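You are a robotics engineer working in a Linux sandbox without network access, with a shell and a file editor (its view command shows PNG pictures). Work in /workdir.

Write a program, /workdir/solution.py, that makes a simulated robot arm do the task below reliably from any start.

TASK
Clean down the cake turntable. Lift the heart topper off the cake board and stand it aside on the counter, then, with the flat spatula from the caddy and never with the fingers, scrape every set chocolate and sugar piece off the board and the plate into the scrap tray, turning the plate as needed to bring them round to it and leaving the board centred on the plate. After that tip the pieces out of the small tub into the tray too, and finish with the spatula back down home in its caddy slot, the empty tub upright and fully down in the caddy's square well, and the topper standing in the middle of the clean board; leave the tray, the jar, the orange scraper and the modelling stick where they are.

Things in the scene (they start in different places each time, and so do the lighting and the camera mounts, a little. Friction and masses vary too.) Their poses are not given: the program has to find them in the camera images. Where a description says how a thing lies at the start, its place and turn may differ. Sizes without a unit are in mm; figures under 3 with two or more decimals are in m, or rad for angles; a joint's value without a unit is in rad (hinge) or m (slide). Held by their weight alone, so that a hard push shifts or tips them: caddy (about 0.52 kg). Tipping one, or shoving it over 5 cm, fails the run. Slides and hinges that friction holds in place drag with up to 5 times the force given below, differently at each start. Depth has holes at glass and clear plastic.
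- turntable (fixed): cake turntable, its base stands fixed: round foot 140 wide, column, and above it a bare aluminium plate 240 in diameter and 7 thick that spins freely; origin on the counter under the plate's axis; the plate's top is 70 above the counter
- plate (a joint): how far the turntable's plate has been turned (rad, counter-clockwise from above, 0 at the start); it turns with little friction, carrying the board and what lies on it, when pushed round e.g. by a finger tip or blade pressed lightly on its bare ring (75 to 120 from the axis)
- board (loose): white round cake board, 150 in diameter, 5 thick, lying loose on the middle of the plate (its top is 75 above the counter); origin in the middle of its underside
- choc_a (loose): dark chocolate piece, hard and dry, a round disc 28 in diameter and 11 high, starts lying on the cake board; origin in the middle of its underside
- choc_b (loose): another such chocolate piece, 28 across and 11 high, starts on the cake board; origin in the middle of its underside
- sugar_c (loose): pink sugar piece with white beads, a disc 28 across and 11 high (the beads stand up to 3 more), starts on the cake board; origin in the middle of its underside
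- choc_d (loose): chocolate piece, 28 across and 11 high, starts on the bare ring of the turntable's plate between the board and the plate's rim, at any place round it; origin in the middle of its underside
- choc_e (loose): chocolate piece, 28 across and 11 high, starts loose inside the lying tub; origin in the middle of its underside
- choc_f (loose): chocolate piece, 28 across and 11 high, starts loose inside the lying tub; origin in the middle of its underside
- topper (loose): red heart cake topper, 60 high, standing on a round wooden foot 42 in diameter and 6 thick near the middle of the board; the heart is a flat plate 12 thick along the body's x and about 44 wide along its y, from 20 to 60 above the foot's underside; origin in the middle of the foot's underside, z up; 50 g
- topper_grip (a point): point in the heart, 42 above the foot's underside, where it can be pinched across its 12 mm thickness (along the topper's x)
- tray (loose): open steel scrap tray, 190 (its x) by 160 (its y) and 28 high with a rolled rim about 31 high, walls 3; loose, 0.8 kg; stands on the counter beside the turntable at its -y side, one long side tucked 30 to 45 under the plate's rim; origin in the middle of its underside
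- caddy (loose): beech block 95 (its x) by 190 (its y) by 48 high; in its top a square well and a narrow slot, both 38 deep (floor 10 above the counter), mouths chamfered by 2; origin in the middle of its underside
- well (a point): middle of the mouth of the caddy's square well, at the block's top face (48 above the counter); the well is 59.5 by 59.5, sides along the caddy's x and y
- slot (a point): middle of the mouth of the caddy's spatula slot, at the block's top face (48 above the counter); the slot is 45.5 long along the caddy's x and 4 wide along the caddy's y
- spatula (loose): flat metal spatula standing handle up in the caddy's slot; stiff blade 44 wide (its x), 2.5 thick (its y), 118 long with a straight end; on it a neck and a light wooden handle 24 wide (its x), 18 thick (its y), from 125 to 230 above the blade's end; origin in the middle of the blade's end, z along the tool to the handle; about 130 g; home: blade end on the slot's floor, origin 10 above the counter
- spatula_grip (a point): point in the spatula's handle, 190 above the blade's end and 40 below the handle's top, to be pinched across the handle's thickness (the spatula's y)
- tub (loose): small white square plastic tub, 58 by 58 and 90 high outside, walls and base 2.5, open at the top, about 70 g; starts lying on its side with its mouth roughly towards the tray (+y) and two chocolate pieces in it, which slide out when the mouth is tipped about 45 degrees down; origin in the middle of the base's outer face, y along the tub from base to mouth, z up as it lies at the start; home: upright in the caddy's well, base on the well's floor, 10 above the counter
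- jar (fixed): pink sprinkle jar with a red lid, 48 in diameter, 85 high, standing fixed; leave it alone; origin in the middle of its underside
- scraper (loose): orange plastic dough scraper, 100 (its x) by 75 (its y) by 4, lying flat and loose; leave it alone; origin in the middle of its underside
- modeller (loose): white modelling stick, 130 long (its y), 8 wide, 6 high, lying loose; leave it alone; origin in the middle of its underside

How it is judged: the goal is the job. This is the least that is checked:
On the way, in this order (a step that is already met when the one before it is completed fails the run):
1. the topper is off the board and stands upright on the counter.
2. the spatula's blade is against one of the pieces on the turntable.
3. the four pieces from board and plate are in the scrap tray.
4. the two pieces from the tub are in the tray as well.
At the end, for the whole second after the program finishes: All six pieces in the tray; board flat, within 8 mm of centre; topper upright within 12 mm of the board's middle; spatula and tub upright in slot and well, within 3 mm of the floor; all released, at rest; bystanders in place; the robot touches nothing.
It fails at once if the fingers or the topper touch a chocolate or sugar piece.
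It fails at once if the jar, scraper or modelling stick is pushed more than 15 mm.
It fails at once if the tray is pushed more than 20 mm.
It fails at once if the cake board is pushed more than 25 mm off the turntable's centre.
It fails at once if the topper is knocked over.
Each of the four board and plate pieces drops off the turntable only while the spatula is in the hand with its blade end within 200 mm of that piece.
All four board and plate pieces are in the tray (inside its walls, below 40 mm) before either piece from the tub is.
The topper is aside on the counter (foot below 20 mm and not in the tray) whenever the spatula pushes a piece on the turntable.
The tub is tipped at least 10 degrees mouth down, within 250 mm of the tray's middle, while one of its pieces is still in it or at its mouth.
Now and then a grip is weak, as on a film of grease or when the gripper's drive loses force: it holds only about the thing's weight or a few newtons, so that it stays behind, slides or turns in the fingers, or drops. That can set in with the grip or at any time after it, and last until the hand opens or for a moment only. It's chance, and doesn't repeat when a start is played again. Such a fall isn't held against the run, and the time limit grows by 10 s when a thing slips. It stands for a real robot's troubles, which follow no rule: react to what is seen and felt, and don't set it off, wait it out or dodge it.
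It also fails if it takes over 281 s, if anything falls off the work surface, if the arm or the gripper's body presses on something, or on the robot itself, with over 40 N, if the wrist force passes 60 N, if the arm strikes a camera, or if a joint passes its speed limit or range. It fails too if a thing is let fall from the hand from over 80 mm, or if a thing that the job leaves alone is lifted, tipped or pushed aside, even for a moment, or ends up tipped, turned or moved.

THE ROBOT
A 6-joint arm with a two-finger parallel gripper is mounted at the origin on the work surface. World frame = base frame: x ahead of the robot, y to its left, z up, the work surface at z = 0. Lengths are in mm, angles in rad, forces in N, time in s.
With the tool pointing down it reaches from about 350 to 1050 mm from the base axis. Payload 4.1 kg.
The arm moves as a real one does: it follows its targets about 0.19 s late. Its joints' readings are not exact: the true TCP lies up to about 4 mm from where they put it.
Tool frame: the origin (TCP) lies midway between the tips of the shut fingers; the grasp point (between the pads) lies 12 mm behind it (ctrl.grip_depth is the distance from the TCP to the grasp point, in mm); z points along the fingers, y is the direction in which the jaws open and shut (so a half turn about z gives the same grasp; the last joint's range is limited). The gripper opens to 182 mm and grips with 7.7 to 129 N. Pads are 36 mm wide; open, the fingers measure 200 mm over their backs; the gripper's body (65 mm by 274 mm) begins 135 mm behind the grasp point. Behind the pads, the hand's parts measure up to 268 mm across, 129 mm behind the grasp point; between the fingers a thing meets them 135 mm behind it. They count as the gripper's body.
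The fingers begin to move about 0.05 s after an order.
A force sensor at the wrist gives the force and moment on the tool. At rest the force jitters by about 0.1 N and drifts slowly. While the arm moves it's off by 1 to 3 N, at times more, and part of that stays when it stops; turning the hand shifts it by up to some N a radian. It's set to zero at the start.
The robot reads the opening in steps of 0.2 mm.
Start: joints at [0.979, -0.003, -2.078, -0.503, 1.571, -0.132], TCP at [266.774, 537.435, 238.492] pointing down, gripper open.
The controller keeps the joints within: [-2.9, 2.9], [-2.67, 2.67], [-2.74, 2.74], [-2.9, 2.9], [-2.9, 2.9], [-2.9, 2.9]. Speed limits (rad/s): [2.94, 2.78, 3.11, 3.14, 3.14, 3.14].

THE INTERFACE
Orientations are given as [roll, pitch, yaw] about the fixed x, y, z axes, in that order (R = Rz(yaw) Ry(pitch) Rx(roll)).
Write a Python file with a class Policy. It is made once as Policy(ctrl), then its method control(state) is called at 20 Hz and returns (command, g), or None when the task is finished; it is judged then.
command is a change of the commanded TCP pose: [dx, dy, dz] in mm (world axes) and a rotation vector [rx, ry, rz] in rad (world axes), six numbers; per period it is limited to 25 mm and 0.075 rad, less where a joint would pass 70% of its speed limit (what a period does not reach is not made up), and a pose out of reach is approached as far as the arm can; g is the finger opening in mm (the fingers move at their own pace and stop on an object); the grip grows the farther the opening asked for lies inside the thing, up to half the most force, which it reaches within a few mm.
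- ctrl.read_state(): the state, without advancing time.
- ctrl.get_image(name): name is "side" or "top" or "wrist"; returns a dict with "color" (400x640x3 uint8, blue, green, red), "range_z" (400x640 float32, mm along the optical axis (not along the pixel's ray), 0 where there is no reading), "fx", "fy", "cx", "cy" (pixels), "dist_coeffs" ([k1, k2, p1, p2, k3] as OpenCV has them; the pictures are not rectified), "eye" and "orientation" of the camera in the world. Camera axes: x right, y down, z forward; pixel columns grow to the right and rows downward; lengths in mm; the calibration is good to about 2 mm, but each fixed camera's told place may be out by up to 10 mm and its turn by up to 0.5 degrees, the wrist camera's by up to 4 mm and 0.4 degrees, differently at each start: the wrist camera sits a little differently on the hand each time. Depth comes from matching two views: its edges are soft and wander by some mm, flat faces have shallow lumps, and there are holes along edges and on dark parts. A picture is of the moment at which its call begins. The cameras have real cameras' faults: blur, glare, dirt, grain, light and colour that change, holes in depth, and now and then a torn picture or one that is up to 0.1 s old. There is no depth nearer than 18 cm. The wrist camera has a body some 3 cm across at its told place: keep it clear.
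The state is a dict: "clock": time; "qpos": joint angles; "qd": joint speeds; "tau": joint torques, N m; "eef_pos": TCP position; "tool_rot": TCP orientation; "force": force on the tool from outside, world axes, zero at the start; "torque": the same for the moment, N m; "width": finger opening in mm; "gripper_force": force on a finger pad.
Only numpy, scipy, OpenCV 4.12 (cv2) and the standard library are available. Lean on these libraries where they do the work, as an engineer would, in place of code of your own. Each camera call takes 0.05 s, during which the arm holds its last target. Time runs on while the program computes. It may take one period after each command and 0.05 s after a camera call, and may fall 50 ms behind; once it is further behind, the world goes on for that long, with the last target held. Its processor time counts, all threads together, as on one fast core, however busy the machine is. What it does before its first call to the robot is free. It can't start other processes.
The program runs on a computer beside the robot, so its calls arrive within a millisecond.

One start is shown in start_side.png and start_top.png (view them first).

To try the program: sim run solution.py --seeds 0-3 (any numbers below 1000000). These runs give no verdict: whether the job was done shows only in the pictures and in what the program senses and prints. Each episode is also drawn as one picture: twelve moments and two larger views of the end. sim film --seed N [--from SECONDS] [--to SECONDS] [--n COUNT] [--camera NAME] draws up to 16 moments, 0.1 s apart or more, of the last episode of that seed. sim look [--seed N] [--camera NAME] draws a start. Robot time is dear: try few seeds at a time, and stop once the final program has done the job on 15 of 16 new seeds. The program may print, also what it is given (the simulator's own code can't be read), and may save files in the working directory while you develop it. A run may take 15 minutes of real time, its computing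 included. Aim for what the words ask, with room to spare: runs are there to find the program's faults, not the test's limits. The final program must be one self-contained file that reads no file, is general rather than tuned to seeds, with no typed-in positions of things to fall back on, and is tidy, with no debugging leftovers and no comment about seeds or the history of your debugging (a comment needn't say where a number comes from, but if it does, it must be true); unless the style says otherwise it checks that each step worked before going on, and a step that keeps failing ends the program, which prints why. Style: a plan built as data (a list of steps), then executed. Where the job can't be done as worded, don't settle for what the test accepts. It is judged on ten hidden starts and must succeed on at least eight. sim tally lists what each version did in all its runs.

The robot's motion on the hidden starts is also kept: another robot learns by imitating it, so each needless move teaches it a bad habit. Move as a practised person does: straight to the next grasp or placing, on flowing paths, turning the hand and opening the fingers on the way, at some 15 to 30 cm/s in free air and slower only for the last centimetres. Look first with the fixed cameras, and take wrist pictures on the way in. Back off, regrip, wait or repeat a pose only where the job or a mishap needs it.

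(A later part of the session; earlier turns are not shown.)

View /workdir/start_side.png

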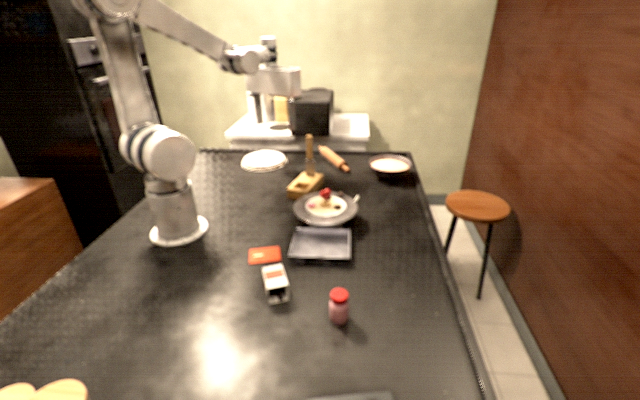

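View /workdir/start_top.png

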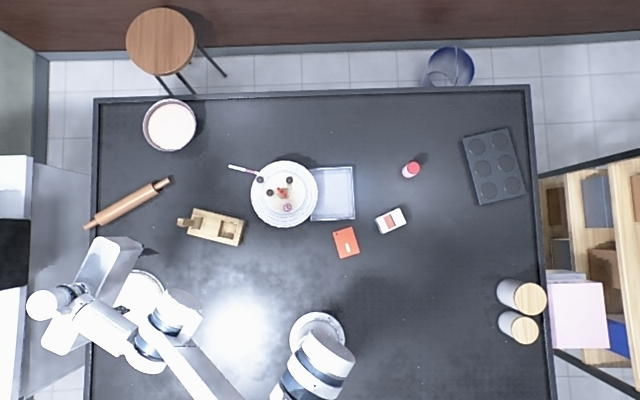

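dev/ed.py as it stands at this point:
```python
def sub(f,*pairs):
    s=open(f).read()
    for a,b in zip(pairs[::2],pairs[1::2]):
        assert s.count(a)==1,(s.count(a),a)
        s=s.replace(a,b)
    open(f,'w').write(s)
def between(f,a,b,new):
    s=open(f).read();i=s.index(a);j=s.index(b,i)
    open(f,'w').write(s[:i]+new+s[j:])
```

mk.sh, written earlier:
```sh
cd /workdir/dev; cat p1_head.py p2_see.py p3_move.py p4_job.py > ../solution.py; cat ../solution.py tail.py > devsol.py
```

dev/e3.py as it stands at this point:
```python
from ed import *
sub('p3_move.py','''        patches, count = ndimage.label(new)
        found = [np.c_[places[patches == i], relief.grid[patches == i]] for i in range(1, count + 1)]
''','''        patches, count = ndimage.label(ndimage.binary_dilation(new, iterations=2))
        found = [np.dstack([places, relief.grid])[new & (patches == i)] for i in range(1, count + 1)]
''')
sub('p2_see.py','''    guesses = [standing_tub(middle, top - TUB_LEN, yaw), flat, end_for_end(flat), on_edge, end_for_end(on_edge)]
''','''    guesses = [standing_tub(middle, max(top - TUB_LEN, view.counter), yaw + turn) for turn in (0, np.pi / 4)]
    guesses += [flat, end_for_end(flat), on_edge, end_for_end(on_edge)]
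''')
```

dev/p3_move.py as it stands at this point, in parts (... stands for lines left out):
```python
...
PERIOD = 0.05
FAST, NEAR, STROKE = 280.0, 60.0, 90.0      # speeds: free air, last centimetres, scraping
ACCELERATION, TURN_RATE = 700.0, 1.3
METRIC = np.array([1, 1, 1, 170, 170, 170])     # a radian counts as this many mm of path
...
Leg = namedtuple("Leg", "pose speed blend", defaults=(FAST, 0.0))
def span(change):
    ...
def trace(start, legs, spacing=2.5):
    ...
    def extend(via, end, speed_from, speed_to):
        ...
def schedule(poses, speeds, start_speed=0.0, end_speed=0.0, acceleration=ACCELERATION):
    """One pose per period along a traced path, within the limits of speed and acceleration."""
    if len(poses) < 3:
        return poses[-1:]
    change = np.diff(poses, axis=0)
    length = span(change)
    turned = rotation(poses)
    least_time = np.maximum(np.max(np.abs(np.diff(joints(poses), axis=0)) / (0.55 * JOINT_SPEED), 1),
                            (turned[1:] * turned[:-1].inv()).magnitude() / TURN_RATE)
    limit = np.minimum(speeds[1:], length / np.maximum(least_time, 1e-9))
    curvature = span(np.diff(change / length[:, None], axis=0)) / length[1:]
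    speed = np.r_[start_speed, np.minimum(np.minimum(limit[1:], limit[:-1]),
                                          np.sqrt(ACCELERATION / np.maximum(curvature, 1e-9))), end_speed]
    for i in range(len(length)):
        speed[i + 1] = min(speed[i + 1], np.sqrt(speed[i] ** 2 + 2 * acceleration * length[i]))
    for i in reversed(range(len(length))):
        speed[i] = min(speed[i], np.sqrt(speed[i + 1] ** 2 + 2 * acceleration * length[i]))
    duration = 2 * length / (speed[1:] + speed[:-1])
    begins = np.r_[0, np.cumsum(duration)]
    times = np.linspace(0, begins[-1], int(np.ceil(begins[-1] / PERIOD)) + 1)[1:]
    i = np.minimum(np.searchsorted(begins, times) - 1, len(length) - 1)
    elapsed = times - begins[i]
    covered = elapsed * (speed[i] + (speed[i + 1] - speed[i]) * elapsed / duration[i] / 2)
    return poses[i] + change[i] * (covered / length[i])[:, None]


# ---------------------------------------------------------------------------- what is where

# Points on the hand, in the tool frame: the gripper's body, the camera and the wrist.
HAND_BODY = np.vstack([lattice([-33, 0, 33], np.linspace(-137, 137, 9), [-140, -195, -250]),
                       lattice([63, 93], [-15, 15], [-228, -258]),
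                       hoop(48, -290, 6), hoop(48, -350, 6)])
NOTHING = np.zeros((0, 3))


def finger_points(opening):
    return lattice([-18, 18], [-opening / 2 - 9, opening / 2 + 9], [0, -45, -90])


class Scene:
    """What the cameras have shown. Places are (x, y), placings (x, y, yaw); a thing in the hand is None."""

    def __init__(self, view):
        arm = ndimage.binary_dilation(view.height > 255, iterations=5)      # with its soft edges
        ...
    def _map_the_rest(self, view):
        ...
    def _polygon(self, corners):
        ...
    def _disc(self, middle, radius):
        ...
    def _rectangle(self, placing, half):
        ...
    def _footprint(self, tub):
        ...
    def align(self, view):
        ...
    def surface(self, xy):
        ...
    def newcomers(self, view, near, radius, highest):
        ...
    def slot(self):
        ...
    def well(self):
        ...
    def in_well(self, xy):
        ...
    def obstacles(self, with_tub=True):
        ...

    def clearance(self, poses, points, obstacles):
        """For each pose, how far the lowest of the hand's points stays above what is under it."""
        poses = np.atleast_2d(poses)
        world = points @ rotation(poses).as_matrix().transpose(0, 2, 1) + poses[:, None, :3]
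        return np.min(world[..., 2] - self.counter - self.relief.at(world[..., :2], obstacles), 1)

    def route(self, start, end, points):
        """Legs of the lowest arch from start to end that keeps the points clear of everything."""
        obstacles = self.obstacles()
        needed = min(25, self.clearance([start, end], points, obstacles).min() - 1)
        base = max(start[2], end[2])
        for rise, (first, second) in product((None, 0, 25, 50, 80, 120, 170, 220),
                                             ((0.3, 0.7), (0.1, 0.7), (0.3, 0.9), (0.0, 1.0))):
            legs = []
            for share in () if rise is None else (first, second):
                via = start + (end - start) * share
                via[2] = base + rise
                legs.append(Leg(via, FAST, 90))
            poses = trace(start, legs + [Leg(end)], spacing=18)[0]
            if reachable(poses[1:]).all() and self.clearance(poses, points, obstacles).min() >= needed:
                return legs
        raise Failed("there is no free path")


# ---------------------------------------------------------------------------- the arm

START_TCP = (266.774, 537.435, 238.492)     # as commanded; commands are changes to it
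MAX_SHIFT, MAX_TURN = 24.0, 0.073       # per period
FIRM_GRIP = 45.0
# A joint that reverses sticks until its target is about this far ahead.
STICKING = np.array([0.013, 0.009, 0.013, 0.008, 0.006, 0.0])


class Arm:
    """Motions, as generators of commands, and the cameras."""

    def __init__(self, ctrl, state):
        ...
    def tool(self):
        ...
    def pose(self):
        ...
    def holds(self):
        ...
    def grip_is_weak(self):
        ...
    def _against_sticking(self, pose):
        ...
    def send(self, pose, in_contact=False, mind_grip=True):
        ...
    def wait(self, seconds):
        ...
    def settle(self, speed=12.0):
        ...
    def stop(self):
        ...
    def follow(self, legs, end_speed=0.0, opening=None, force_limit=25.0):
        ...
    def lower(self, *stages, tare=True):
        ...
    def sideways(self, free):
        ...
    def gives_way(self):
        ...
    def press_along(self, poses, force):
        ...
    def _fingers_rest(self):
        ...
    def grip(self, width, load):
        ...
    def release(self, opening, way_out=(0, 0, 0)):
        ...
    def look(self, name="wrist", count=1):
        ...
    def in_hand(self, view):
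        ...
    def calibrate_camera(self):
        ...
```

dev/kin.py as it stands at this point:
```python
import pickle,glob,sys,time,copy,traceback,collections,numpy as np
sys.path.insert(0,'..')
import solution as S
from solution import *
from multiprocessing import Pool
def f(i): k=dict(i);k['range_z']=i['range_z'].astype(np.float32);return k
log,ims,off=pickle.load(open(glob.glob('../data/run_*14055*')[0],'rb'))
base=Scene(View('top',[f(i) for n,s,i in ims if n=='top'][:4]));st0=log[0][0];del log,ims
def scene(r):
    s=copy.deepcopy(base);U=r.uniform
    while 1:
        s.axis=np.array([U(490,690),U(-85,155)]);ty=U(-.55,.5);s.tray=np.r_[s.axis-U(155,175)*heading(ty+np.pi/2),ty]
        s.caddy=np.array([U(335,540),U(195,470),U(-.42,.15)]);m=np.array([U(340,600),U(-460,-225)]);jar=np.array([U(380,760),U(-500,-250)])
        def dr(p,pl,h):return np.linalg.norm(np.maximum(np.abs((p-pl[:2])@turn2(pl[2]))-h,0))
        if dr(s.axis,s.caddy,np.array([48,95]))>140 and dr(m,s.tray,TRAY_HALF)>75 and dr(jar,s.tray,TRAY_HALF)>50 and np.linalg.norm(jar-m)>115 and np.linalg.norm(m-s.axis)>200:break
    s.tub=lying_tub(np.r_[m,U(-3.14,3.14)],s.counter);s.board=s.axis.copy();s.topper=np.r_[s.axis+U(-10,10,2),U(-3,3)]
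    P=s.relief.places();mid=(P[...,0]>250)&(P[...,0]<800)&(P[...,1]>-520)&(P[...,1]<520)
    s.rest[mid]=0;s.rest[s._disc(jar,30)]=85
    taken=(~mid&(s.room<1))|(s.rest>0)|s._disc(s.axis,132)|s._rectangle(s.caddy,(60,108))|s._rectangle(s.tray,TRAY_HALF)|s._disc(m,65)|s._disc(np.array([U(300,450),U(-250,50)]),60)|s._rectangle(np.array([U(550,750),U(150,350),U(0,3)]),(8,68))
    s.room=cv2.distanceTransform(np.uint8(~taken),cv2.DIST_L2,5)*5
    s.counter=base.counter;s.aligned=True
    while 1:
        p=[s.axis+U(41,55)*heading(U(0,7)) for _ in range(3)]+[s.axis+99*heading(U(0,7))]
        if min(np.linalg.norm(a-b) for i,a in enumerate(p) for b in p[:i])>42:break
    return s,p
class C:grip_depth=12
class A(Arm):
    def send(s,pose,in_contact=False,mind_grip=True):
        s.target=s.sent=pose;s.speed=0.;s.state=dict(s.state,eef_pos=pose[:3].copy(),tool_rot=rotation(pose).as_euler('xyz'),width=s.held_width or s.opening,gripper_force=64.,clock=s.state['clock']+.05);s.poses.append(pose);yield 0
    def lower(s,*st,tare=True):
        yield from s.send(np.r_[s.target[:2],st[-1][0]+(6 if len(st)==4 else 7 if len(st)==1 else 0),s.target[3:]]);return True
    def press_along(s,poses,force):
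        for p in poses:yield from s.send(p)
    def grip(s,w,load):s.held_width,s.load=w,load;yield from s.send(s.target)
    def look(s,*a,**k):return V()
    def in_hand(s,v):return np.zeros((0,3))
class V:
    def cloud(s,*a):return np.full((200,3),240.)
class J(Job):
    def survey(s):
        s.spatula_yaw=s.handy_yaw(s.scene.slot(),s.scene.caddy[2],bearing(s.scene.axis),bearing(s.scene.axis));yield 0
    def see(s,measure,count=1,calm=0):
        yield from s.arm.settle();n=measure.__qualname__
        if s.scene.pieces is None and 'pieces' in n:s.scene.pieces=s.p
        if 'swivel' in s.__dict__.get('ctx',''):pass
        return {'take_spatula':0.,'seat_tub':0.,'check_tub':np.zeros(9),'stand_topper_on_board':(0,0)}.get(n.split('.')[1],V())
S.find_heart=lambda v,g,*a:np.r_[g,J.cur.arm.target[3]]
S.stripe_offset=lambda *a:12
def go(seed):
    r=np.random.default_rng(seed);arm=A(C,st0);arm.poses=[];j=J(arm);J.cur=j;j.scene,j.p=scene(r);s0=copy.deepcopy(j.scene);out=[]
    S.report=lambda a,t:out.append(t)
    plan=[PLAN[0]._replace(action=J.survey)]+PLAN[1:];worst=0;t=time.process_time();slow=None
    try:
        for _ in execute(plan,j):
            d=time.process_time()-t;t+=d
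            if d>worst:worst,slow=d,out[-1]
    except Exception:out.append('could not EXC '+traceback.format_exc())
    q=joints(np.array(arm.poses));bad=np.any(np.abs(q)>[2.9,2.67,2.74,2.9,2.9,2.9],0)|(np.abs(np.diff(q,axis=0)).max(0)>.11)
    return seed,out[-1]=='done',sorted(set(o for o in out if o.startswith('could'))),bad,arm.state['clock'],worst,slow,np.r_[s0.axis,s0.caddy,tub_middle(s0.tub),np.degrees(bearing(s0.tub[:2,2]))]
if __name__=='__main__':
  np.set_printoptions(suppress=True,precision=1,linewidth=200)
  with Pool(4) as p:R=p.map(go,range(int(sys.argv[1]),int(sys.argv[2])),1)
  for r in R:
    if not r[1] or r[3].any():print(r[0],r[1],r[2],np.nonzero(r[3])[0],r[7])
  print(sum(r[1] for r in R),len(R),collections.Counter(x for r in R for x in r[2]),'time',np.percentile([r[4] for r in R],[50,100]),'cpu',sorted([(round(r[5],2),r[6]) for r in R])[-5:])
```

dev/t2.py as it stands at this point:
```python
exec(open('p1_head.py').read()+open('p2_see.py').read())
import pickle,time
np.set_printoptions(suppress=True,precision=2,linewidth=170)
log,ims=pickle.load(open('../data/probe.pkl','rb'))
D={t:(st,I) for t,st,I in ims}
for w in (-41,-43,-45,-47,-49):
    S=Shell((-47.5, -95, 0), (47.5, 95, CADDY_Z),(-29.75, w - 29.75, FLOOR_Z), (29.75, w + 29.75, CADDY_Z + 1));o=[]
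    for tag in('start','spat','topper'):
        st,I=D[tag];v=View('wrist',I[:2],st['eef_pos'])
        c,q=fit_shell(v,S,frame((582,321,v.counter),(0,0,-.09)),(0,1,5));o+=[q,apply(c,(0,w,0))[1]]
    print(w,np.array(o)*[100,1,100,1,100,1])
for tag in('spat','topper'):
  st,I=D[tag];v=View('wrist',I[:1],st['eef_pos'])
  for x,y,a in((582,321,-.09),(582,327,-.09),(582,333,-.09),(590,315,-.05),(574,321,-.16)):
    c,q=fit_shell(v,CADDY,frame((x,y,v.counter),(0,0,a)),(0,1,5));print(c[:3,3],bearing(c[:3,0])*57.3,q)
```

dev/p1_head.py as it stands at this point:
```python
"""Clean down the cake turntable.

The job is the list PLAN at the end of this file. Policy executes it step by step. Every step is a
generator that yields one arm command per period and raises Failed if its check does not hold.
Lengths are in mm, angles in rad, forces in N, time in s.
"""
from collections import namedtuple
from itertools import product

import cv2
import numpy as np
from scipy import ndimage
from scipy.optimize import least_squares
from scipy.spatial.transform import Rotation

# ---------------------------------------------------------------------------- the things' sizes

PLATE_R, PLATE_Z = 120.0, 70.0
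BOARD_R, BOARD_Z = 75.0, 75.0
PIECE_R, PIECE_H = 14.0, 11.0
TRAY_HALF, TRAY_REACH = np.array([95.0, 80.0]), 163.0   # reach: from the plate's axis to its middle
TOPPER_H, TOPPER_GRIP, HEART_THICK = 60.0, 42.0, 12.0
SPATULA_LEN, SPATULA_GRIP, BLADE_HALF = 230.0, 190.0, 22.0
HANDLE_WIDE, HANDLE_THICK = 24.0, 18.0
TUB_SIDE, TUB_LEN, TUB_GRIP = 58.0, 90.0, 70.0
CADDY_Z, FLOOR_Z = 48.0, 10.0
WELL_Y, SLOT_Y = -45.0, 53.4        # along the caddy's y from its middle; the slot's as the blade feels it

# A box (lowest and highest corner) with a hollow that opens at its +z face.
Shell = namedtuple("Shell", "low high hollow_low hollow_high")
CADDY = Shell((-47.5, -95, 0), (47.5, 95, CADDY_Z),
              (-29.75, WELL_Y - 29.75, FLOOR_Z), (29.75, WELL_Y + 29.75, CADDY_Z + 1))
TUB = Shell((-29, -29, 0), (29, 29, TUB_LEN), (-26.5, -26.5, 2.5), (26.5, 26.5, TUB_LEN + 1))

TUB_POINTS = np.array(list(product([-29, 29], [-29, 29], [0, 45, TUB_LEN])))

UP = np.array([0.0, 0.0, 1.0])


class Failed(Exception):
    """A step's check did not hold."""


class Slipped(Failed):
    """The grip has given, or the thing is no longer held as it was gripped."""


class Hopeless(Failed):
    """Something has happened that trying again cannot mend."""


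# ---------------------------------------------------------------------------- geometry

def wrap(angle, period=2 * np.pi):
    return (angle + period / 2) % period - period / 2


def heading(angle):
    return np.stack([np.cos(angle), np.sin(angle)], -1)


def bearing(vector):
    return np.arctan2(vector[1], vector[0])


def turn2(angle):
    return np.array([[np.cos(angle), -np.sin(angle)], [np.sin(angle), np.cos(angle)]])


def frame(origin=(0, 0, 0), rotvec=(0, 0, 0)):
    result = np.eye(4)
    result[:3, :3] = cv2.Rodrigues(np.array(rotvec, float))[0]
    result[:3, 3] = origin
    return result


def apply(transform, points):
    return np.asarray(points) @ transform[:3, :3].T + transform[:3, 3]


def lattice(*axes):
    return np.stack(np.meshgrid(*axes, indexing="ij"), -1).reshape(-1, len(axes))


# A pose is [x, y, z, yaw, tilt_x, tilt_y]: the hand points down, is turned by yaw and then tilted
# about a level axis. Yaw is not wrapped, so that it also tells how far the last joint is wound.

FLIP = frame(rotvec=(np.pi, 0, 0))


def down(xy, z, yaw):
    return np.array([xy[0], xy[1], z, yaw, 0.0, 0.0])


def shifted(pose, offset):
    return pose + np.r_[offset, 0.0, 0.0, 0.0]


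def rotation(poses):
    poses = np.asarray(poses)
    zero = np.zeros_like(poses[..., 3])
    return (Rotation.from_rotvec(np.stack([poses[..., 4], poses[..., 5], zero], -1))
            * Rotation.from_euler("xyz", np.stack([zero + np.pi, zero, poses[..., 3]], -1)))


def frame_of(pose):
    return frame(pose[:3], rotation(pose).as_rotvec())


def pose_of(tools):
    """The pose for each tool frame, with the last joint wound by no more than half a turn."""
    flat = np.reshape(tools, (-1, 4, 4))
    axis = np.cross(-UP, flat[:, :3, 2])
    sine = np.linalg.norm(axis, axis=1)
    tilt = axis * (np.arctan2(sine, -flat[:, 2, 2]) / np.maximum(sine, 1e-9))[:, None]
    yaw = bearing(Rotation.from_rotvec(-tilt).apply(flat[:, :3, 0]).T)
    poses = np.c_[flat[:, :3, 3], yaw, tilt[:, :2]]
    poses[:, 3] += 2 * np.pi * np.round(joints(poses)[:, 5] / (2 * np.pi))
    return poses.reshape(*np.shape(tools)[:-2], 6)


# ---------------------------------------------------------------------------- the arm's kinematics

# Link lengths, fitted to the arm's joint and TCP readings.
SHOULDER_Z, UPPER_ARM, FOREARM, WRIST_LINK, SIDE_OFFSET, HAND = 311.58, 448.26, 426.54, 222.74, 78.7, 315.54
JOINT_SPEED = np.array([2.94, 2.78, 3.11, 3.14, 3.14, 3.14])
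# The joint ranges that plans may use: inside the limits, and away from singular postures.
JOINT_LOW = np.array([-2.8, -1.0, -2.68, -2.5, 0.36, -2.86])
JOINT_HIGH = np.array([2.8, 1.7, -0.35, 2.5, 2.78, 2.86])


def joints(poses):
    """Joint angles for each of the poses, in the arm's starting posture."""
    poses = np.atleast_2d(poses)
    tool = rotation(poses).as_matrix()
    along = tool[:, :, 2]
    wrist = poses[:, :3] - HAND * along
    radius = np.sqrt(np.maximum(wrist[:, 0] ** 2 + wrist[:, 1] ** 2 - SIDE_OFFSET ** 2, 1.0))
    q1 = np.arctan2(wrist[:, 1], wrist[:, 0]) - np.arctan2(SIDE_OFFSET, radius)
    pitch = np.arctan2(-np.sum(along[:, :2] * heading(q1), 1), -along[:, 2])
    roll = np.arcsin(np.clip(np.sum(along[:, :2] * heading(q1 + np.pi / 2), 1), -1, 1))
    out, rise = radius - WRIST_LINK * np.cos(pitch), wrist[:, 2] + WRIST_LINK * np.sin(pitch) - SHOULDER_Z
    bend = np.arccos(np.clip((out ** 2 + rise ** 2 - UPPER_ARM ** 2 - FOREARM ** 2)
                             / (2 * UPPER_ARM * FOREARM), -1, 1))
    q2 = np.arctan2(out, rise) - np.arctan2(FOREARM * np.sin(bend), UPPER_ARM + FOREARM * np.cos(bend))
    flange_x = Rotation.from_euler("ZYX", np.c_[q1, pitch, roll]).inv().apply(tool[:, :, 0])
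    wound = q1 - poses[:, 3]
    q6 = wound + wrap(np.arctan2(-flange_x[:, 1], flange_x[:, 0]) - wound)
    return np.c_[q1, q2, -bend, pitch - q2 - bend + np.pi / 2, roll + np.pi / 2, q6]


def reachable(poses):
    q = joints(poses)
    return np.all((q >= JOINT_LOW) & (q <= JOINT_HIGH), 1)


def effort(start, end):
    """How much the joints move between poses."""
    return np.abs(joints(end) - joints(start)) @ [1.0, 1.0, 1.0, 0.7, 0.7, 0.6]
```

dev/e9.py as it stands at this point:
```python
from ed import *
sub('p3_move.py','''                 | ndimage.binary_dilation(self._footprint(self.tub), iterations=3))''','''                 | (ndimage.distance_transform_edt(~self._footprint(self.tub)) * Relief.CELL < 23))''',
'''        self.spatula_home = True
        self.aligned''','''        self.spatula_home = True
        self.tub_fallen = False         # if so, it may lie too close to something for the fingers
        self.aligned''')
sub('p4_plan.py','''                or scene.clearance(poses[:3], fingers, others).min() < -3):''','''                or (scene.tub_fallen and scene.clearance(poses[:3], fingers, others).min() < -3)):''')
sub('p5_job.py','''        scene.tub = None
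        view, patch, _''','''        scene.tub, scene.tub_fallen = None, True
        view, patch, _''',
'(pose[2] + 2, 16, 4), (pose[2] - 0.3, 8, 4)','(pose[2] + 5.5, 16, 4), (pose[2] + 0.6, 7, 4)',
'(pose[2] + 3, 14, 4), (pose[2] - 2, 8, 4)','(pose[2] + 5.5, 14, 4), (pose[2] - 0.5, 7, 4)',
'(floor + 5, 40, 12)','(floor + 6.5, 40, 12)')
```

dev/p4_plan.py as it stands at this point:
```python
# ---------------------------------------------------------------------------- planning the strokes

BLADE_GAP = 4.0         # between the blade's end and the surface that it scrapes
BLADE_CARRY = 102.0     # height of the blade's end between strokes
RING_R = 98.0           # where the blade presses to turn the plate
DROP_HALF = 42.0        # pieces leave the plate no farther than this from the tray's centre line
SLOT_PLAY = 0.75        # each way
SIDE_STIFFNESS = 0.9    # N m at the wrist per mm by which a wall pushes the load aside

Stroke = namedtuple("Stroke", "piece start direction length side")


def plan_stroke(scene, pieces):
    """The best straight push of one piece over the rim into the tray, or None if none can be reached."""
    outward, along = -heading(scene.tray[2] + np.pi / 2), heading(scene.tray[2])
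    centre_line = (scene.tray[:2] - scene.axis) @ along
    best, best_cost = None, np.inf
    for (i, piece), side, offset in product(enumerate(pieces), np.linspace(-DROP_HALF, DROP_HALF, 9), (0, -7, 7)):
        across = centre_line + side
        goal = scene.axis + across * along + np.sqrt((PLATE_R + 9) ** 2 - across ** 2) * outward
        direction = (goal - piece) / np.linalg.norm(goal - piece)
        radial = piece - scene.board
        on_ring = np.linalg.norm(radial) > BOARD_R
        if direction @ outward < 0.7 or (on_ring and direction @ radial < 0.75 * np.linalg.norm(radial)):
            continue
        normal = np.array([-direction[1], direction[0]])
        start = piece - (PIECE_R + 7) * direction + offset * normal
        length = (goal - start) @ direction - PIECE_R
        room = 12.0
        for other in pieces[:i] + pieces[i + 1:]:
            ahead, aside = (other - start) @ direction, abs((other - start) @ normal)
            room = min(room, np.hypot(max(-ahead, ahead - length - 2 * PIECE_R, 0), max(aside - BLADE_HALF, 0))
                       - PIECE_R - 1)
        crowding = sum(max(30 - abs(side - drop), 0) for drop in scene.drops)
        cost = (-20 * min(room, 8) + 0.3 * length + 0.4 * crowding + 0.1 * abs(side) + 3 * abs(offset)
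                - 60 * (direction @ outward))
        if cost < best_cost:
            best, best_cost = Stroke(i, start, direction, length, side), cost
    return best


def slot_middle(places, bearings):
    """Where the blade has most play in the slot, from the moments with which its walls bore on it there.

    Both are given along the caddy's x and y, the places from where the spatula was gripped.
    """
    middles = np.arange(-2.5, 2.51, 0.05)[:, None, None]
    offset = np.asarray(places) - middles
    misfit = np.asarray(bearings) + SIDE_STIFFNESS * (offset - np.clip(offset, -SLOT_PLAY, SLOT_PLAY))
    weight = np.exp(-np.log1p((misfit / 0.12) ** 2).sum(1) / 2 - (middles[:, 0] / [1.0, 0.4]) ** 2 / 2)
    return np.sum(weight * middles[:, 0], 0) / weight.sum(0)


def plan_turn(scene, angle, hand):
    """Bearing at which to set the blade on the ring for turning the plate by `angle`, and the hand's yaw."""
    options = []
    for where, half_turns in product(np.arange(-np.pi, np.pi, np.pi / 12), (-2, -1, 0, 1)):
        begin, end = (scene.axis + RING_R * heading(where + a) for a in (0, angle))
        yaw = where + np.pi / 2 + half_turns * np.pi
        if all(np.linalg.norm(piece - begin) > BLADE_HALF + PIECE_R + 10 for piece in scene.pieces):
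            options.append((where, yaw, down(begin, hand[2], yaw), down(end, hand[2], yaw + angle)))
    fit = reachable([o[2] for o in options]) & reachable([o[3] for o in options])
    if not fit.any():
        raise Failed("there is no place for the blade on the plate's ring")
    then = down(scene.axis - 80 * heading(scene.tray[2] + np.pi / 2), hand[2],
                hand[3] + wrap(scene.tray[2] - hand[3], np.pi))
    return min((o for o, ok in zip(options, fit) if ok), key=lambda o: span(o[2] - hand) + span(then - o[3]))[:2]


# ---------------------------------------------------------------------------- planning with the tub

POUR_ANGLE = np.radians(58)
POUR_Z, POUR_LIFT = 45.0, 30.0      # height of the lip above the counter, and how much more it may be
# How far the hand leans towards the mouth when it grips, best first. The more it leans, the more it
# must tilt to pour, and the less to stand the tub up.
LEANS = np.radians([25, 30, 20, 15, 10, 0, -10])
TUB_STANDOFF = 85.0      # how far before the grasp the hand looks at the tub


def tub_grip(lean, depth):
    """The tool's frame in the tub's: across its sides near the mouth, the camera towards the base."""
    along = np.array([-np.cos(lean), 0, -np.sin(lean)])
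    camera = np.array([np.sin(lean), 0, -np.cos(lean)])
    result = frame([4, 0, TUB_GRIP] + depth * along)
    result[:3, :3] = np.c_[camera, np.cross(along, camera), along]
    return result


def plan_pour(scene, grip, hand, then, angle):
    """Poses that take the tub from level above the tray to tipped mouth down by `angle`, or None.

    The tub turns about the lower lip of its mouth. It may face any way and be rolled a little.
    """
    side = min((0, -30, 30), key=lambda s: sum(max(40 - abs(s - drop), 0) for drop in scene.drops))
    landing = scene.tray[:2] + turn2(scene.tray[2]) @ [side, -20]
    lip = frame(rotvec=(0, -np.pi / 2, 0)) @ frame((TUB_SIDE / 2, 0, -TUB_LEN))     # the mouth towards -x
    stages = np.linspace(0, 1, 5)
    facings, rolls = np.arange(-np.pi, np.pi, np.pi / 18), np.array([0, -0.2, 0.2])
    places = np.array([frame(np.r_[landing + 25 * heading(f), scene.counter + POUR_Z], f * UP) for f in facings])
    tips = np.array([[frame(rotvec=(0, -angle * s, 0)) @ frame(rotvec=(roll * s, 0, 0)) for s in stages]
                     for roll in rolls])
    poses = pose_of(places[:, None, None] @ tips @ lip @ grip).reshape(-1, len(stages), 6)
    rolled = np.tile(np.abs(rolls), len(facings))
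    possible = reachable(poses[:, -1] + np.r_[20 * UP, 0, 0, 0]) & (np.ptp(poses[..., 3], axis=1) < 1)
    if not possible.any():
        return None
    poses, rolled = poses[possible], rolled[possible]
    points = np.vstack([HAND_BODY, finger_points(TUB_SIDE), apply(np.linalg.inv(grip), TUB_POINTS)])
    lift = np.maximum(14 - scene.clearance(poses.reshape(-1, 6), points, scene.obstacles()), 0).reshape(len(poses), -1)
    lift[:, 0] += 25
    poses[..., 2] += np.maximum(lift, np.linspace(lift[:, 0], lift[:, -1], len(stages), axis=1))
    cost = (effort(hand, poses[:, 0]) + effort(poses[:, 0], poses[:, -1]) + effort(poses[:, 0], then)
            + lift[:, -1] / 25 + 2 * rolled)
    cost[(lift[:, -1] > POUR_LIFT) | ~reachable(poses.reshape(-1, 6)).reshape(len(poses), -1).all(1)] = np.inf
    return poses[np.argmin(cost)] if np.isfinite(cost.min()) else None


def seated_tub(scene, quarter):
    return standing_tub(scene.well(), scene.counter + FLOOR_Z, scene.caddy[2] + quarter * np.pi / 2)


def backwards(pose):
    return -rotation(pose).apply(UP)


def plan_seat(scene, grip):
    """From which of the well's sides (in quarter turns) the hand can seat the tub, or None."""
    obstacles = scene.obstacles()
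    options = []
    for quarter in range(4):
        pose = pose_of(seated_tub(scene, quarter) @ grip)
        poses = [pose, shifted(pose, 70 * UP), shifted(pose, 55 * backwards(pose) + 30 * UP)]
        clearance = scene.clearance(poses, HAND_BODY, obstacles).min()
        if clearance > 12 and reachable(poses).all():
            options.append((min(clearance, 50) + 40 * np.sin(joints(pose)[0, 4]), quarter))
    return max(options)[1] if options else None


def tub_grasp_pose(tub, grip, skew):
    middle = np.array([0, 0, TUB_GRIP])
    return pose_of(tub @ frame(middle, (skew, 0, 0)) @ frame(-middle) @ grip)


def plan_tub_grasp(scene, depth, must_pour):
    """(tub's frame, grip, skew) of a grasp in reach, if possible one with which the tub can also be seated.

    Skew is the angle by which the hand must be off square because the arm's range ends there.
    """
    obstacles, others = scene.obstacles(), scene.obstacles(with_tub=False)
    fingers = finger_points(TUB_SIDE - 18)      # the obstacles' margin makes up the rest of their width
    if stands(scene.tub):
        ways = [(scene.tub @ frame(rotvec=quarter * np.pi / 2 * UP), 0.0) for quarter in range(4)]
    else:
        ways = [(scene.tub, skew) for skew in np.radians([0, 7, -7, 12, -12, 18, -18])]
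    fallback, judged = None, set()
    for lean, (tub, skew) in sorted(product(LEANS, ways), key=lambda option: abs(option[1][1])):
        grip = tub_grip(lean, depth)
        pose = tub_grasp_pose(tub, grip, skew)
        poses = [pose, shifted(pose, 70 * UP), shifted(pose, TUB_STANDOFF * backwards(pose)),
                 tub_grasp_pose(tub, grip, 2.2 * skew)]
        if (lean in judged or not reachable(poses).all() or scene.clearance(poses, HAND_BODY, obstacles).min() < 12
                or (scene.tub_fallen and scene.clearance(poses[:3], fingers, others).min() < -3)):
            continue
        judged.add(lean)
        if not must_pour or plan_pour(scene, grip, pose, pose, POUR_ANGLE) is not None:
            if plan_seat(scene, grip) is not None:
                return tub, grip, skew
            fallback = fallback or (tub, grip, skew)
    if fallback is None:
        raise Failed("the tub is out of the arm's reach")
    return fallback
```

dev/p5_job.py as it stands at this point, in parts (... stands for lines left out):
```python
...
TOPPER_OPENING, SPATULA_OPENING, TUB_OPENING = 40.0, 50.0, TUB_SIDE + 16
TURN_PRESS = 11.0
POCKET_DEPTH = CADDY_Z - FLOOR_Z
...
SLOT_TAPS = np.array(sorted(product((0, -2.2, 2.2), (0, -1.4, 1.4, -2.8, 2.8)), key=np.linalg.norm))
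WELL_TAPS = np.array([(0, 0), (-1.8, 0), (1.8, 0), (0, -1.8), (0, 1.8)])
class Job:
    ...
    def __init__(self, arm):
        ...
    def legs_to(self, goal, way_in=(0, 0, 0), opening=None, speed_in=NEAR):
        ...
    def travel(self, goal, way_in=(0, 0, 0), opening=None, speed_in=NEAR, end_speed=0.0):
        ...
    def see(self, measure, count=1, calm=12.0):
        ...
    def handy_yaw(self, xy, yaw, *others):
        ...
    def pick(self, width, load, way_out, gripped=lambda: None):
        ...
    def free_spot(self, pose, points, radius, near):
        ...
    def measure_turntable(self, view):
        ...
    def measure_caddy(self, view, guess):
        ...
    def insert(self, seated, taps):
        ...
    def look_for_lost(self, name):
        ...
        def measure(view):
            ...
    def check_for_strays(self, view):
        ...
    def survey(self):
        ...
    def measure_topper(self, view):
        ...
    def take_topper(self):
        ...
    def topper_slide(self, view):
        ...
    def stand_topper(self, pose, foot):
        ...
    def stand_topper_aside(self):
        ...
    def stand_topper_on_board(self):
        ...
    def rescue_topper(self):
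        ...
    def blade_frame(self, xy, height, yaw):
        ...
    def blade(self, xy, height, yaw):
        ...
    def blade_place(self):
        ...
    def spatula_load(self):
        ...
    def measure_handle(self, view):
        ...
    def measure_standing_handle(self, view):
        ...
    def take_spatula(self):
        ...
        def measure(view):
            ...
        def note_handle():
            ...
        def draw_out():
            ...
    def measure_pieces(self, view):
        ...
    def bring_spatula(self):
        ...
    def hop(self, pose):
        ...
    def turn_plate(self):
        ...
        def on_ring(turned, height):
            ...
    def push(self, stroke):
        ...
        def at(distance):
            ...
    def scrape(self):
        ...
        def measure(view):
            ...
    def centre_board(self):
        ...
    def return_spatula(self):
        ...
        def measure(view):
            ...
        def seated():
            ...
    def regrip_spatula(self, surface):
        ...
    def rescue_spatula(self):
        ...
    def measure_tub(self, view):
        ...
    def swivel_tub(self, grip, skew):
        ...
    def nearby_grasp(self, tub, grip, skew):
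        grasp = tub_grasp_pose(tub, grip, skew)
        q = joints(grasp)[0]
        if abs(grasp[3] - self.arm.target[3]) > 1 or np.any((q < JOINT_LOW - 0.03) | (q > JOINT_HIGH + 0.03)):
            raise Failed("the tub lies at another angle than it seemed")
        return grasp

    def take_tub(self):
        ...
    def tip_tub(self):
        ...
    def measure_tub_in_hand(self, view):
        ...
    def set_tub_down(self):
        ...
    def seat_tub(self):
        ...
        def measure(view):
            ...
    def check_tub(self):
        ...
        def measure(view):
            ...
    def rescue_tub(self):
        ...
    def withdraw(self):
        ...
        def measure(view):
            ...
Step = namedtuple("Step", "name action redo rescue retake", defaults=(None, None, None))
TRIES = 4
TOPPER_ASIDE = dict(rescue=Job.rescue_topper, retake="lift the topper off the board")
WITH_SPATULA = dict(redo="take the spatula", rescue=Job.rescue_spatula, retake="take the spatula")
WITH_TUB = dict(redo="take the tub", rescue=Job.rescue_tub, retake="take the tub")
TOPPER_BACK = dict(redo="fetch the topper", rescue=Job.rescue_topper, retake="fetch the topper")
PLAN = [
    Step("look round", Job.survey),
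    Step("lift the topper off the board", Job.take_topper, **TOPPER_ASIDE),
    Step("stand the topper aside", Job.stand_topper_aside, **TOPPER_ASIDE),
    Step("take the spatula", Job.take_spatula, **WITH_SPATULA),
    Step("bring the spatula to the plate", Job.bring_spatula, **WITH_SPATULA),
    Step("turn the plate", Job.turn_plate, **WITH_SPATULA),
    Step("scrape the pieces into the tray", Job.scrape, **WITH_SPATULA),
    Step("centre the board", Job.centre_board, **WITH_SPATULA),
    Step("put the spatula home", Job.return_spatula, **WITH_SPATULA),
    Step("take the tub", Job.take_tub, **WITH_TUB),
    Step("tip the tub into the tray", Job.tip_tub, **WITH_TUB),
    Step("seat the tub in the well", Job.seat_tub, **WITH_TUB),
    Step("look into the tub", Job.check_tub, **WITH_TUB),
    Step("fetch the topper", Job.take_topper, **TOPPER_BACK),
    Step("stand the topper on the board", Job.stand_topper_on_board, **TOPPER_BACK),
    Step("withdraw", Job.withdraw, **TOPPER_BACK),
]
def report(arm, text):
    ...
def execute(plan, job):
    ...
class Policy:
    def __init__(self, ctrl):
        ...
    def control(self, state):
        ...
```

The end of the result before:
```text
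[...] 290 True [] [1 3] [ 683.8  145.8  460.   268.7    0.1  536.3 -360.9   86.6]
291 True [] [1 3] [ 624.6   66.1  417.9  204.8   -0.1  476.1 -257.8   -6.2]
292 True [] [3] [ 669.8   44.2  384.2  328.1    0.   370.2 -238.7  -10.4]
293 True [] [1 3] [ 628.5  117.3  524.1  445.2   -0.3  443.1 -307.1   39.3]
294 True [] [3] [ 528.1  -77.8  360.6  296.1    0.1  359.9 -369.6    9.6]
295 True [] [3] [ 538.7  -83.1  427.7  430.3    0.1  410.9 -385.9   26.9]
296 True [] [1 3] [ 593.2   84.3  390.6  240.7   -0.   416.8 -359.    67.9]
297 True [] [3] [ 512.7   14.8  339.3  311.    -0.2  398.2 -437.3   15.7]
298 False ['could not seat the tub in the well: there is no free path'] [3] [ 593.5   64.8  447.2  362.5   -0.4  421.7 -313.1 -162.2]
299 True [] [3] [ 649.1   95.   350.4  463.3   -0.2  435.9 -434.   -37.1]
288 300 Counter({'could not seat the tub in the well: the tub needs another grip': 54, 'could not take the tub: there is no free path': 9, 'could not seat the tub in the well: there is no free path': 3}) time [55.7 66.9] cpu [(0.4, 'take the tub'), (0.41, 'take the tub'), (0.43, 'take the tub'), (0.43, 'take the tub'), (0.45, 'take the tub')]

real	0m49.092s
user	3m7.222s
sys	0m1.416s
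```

```bash
cd /workdir/dev; cat > e10.py <<'EOF'
from ed import *
between('p3_move.py','    def route(self','# ---------------------------------------------------------------------------- the arm\n','''    def route(self, start, end, points):
        """Legs of the flattest arch from start to end that is in reach and keeps the points clear of everything."""
        obstacles = self.obstacles()
        needed = min(25, self.clearance([start, end], points, obstacles).min() - 1)
        winding = joints([start, end])[:, 5]

        def arch(rise, bow, shares):
            """`bow` keeps the hand farther from the base, and turns the last joint evenly."""
            for share in shares:
                via = start + (end - start) * share
                via[2] = max(start[2], end[2]) + rise
                if bow is not None:
                    via[:2] += 4 * share * (1 - share) * bow * heading(bearing(via))
                    via[3] += joints(via)[0, 5] - np.interp(share, (0, 1), winding)
                yield Leg(via, FAST, 90)

        for rise, bow, shares in ARCHES:
            legs = list(arch(rise, bow, shares))
            poses = trace(start, legs + [Leg(end)], spacing=18)[0]
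            if reachable(poses[1:]).all() and self.clearance(poses, points, obstacles).min() >= needed:
                return legs
        raise Failed("there is no free path")


''')
sub('p3_move.py','''NOTHING = np.zeros((0, 3))
''','''NOTHING = np.zeros((0, 3))
# The shapes of path to try, as (rise, bow, shares of the way at which the corners lie).
RISES = (0, 25, 50, 80, 120, 170, 220)
ARCHES = [(0, None, ()), *product(RISES, [None], [(0.3, 0.7), (0.1, 0.7), (0.3, 0.9), (0.0, 1.0)]),
          *product(RISES, (0, 70, 150), [(0.15, 0.5, 0.85), (0.0, 0.25, 0.5, 0.75, 1.0)])]
''')
sub('kin.py',"yield from s.send(np.r_[s.target[:2],st[-1][0]+(6 if len(st)==4 else 7 if len(st)==1 else 0),s.target[3:]]);return True",
"""for z in np.linspace(s.target[2],st[-1][0]+(6 if len(st)==4 else 7 if len(st)==1 else 0),20):yield from s.send(np.r_[s.target[:2],z,s.target[3:]])
        return True""")
EOF
python e10.py; sh mk.sh; export OMP_NUM_THREADS=1 OPENBLAS_NUM_THREADS=1; time python kin.py 0 600 | tail -30
```

```text
18 False ['could not take the tub: there is no free path'] [] [ 647.4  -83.2  412.   346.4   -0.1  482.9 -368.9  134.4]
19 False ['could not take the tub: there is no free path'] [] [ 574.1  137.2  398.7  392.5    0.   480.1 -386.8  -22.8]
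24 False ['could not take the tub: there is no free path'] [] [ 556.1   12.2  450.7  351.7    0.1  362.5 -285.5  -32.4]
70 False ['could not take the tub: there is no free path'] [] [ 566.1   88.7  486.8  321.    -0.3  340.8 -275.7  -56. ]
84 False ['could not take the tub: there is no free path'] [] [ 636.4  131.   381.6  397.1   -0.1  413.5 -393.5  -41.9]
107 False ['could not take the tub: there is no free path'] [] [ 578.1   -1.3  438.2  262.1   -0.1  441.  -405.1  131.6]
124 False ['could not take the tub: there is no free path'] [] [ 571.2  -18.8  365.5  290.8   -0.1  598.5 -416.5  -18.7]
154 False ['could not take the tub: there is no free path'] [] [ 676.4  -45.7  349.   374.8   -0.2  468.3 -305.9  109.9]
243 False ['could not take the tub: there is no free path'] [] [ 584.1  125.8  394.4  285.2   -0.2  538.  -286.8  154.9]
361 False ['could not take the tub: there is no free path'] [] [ 631.5   20.3  373.3  201.4    0.   433.1 -371.3  141.4]
388 False ['could not take the tub: there is no free path'] [] [ 528.5  120.7  449.5  454.8   -0.   353.8 -387.   -71.2]
500 False ['could not take the tub: there is no free path'] [] [ 669.4   48.7  514.3  266.3    0.   371.4 -358.6  -47.1]
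507 False ['could not take the tub: there is no free path'] [] [ 569.5  139.9  473.6  419.9    0.1  476.3 -316.7  153.7]
508 False ['could not take the tub: there is no free path'] [] [ 662.5   98.6  477.1  422.2   -0.2  492.8 -307.7  122.9]
555 False ['could not take the tub: there is no free path'] [] [ 517.7  -63.3  460.4  401.1   -0.   354.7 -332.4  -53.1]
585 False ['could not seat the tub in the well: the tub needs another grip'] [] [ 546.6  151.2  408.4  385.9   -0.3  345.6 -304.   -58. ]
584 600 Counter({'could not seat the tub in the well: the tub needs another grip': 120, 'could not take the tub: there is no free path': 15}) time [60.5 72.7] cpu [(0.4, 'take the tub'), (0.41, 'take the tub'), (0.44, 'take the tub'), (0.45, 'take the tub'), (0.45, 'take the tub')]

real	1m29.149s
user	5m47.207s
sys	0m1.834s
```

```bash
cd /workdir/dev; cat > e11.py <<'EOF'
from ed import *
sub('p1_head.py','''def reachable(poses):
    q = joints(poses)
    return np.all((q >= JOINT_LOW) & (q <= JOINT_HIGH), 1)''','''def reachable(poses, slack=0.0):
    q = joints(poses)
    return np.all((q >= JOINT_LOW - slack) & (q <= JOINT_HIGH + slack), 1)''',
'''2.78, 2.86])
''','''2.78, 2.86])
SLACK = 0.03        # by which a path or a corrected pose may go beyond them
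''')
sub('p3_move.py','if reachable(poses[1:]).all() and','if reachable(poses[1:], SLACK).all() and')
sub('p4_plan.py','''shifted(pose, TUB_STANDOFF * backwards(pose)),''','''shifted(pose, (TUB_STANDOFF + 30) * backwards(pose)),''')
sub('p5_job.py','''        q = joints(grasp)[0]
        if abs(grasp[3] - self.arm.target[3]) > 1 or np.any((q < JOINT_LOW - 0.03) | (q > JOINT_HIGH + 0.03)):''','''        if abs(grasp[3] - self.arm.target[3]) > 1 or not reachable(grasp, SLACK)[0]:''')
EOF
python e11.py; sh mk.sh; export OMP_NUM_THREADS=1 OPENBLAS_NUM_THREADS=1; python kin.py 0 600 | tail; cat > t14.py <<'EOF'
from kin import *
np.set_printoptions(suppress=True,precision=2,linewidth=220)
n=0
for seed in range(120):
    s,p=scene(np.random.default_rng(seed));s.topper=None;s.pieces=[]
    t,g,sk=plan_tub_grasp(s,12,True)
    if plan_seat(s,g) is None:
        ob=s.obstacles();g25=tub_grip(LEANS[0],12);o=[]
        for q in range(4):
            pose=pose_of(seated_tub(s,q)@g25);P=[pose,shifted(pose,70*UP),shifted(pose,55*backwards(pose)+30*UP)]
            Q=joints(P);v=np.maximum(JOINT_LOW-Q,Q-JOINT_HIGH).max(0);o.append('c%.0f j%d:%.2f'%(s.clearance(P,HAND_BODY,ob).min(),v.argmax()+1,v.max()))
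        print(seed,'lean %.0f'%np.degrees(np.arcsin(g[0,0])),'seat25',plan_seat(s,g25),s.axis.round(),s.caddy,o)
EOF
python t14.py
```

```text
585 False ['could not seat the tub in the well: the tub needs another grip'] [] [ 546.6  151.2  408.4  385.9   -0.3  345.6 -304.   -58. ]
599 600 Counter({'could not seat the tub in the well: the tub needs another grip': 122}) time [60.6 72.7] cpu [(0.32, 'take the tub'), (0.33, 'take the tub'), (0.34, 'take the tub'), (0.34, 'take the tub'), (0.41, 'take the tub')]
5 lean 25 seat25 None [651. 109.] [346.06 300.43  -0.19] ['c12 j5:-0.86', 'c-136 j5:-0.70', 'c87 j4:0.49', 'c87 j3:0.31']
6 lean 10 seat25 0 [598.  -3.] [537.43 369.01  -0.04] ['c87 j3:-0.27', 'c-136 j5:-0.51', 'c87 j4:0.40', 'c12 j5:-0.08']
10 lean 20 seat25 None [551. 148.] [392.9  361.61  -0.23] ['c12 j5:-0.77', 'c-136 j5:-0.74', 'c87 j4:0.12', 'c29 j3:0.29']
13 lean -10 seat25 0 [663. 120.] [350.83 455.28  -0.07] ['c87 j5:-0.74', 'c-136 j5:-0.74', 'c87 j4:0.02', 'c87 j4:0.26']
15 lean 25 seat25 None [583. 147.] [409.11 356.64  -0.28] ['c12 j5:-0.75', 'c-136 j5:-0.75', 'c87 j4:0.04', 'c29 j4:0.32']
17 lean 25 seat25 None [603.  23.] [417.24 250.87  -0.22] ['c12 j5:-0.92', 'c-136 j5:-0.61', 'c87 j4:0.71', 'c29 j3:0.14']
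31 lean -10 seat25 None [671. -69.] [473.87 205.91  -0.39] ['c12 j5:-0.88', 'c-136 j5:-0.63', 'c87 j4:0.55', 'c87 j3:0.15']
32 lean 25 seat25 None [599.  59.] [447.94 307.88  -0.33] ['c12 j5:-0.79', 'c-136 j5:-0.71', 'c87 j4:0.20', 'c29 j3:0.24']
38 lean 25 seat25 None [535.   4.] [346.42 247.68  -0.38] ['c12 j3:-0.76', 'c-136 j5:-0.77', 'c87 j3:0.24', 'c29 j4:0.97']
49 lean 25 seat25 None [615.   4.] [451.51 200.16  -0.34] ['c12 j5:-0.92', 'c-136 j5:-0.61', 'c87 j4:0.69', 'c29 j3:0.14']
51 lean 20 seat25 None [619. 120.] [411.61 263.54  -0.36] ['c12 j5:-0.83', 'c-136 j5:-0.71', 'c87 j4:0.35', 'c73 j3:0.31']
53 lean 0 seat25 0 [550.  59.] [495.02 441.62  -0.02] ['c78 j3:-0.34', 'c-136 j5:-0.58', 'c87 j4:0.25', 'c12 j5:-0.07']
59 lean 25 seat25 None [608. 113.] [373.18 239.08  -0.42] ['c12 j3:-0.81', 'c-136 j5:-0.76', 'c87 j4:0.25', 'c87 j3:0.38']
74 lean 20 seat25 2 [669.  40.] [450.79 339.25  -0.42] ['c25 j5:-0.70', 'c-136 j5:-0.79', 'c87 j3:-0.08', 'c87 j4:0.48']
76 lean 25 seat25 None [630. 115.] [352.05 223.23  -0.41] ['c12 j3:-0.75', 'c-136 j5:-0.75', 'c87 j4:0.35', 'c87 j3:0.42']
78 lean 20 seat25 None [574. 135.] [411.33 351.64  -0.2 ] ['c12 j5:-0.80', 'c-136 j5:-0.70', 'c87 j4:0.27', 'c29 j3:0.22']
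87 lean 0 seat25 0 [636.  -8.] [531.09 286.27  -0.37] ['c29 j3:-0.77', 'c-136 j5:-0.66', 'c87 j4:0.22', 'c29 j3:0.05']
94 lean 15 seat25 None [652. 125.] [405.9  335.98  -0.33] ['c12 j5:-0.75', 'c-136 j5:-0.77', 'c87 j3:0.02', 'c87 j4:0.42']
95 lean 25 seat25 None [598. 134.] [419.12 326.11  -0.33] ['c12 j5:-0.76', 'c-136 j5:-0.75', 'c87 j4:0.08', 'c29 j4:0.31']
98 lean 25 seat25 None [679. 119.] [352.78 291.22  -0.26] ['c12 j5:-0.83', 'c-136 j5:-0.73', 'c87 j4:0.35', 'c87 j3:0.36']
103 lean 25 seat25 None [638.  20.] [357.92 264.64  -0.39] ['c12 j3:-0.79', 'c-136 j5:-0.78', 'c87 j3:0.19', 'c87 j4:0.68']
119 lean 0 seat25 3 [681.  91.] [490.11 201.57  -0.1 ] ['c12 j3:-0.77', 'c-136 j5:-0.43', 'c87 j4:0.98', 'c29 j5:-0.18']
```

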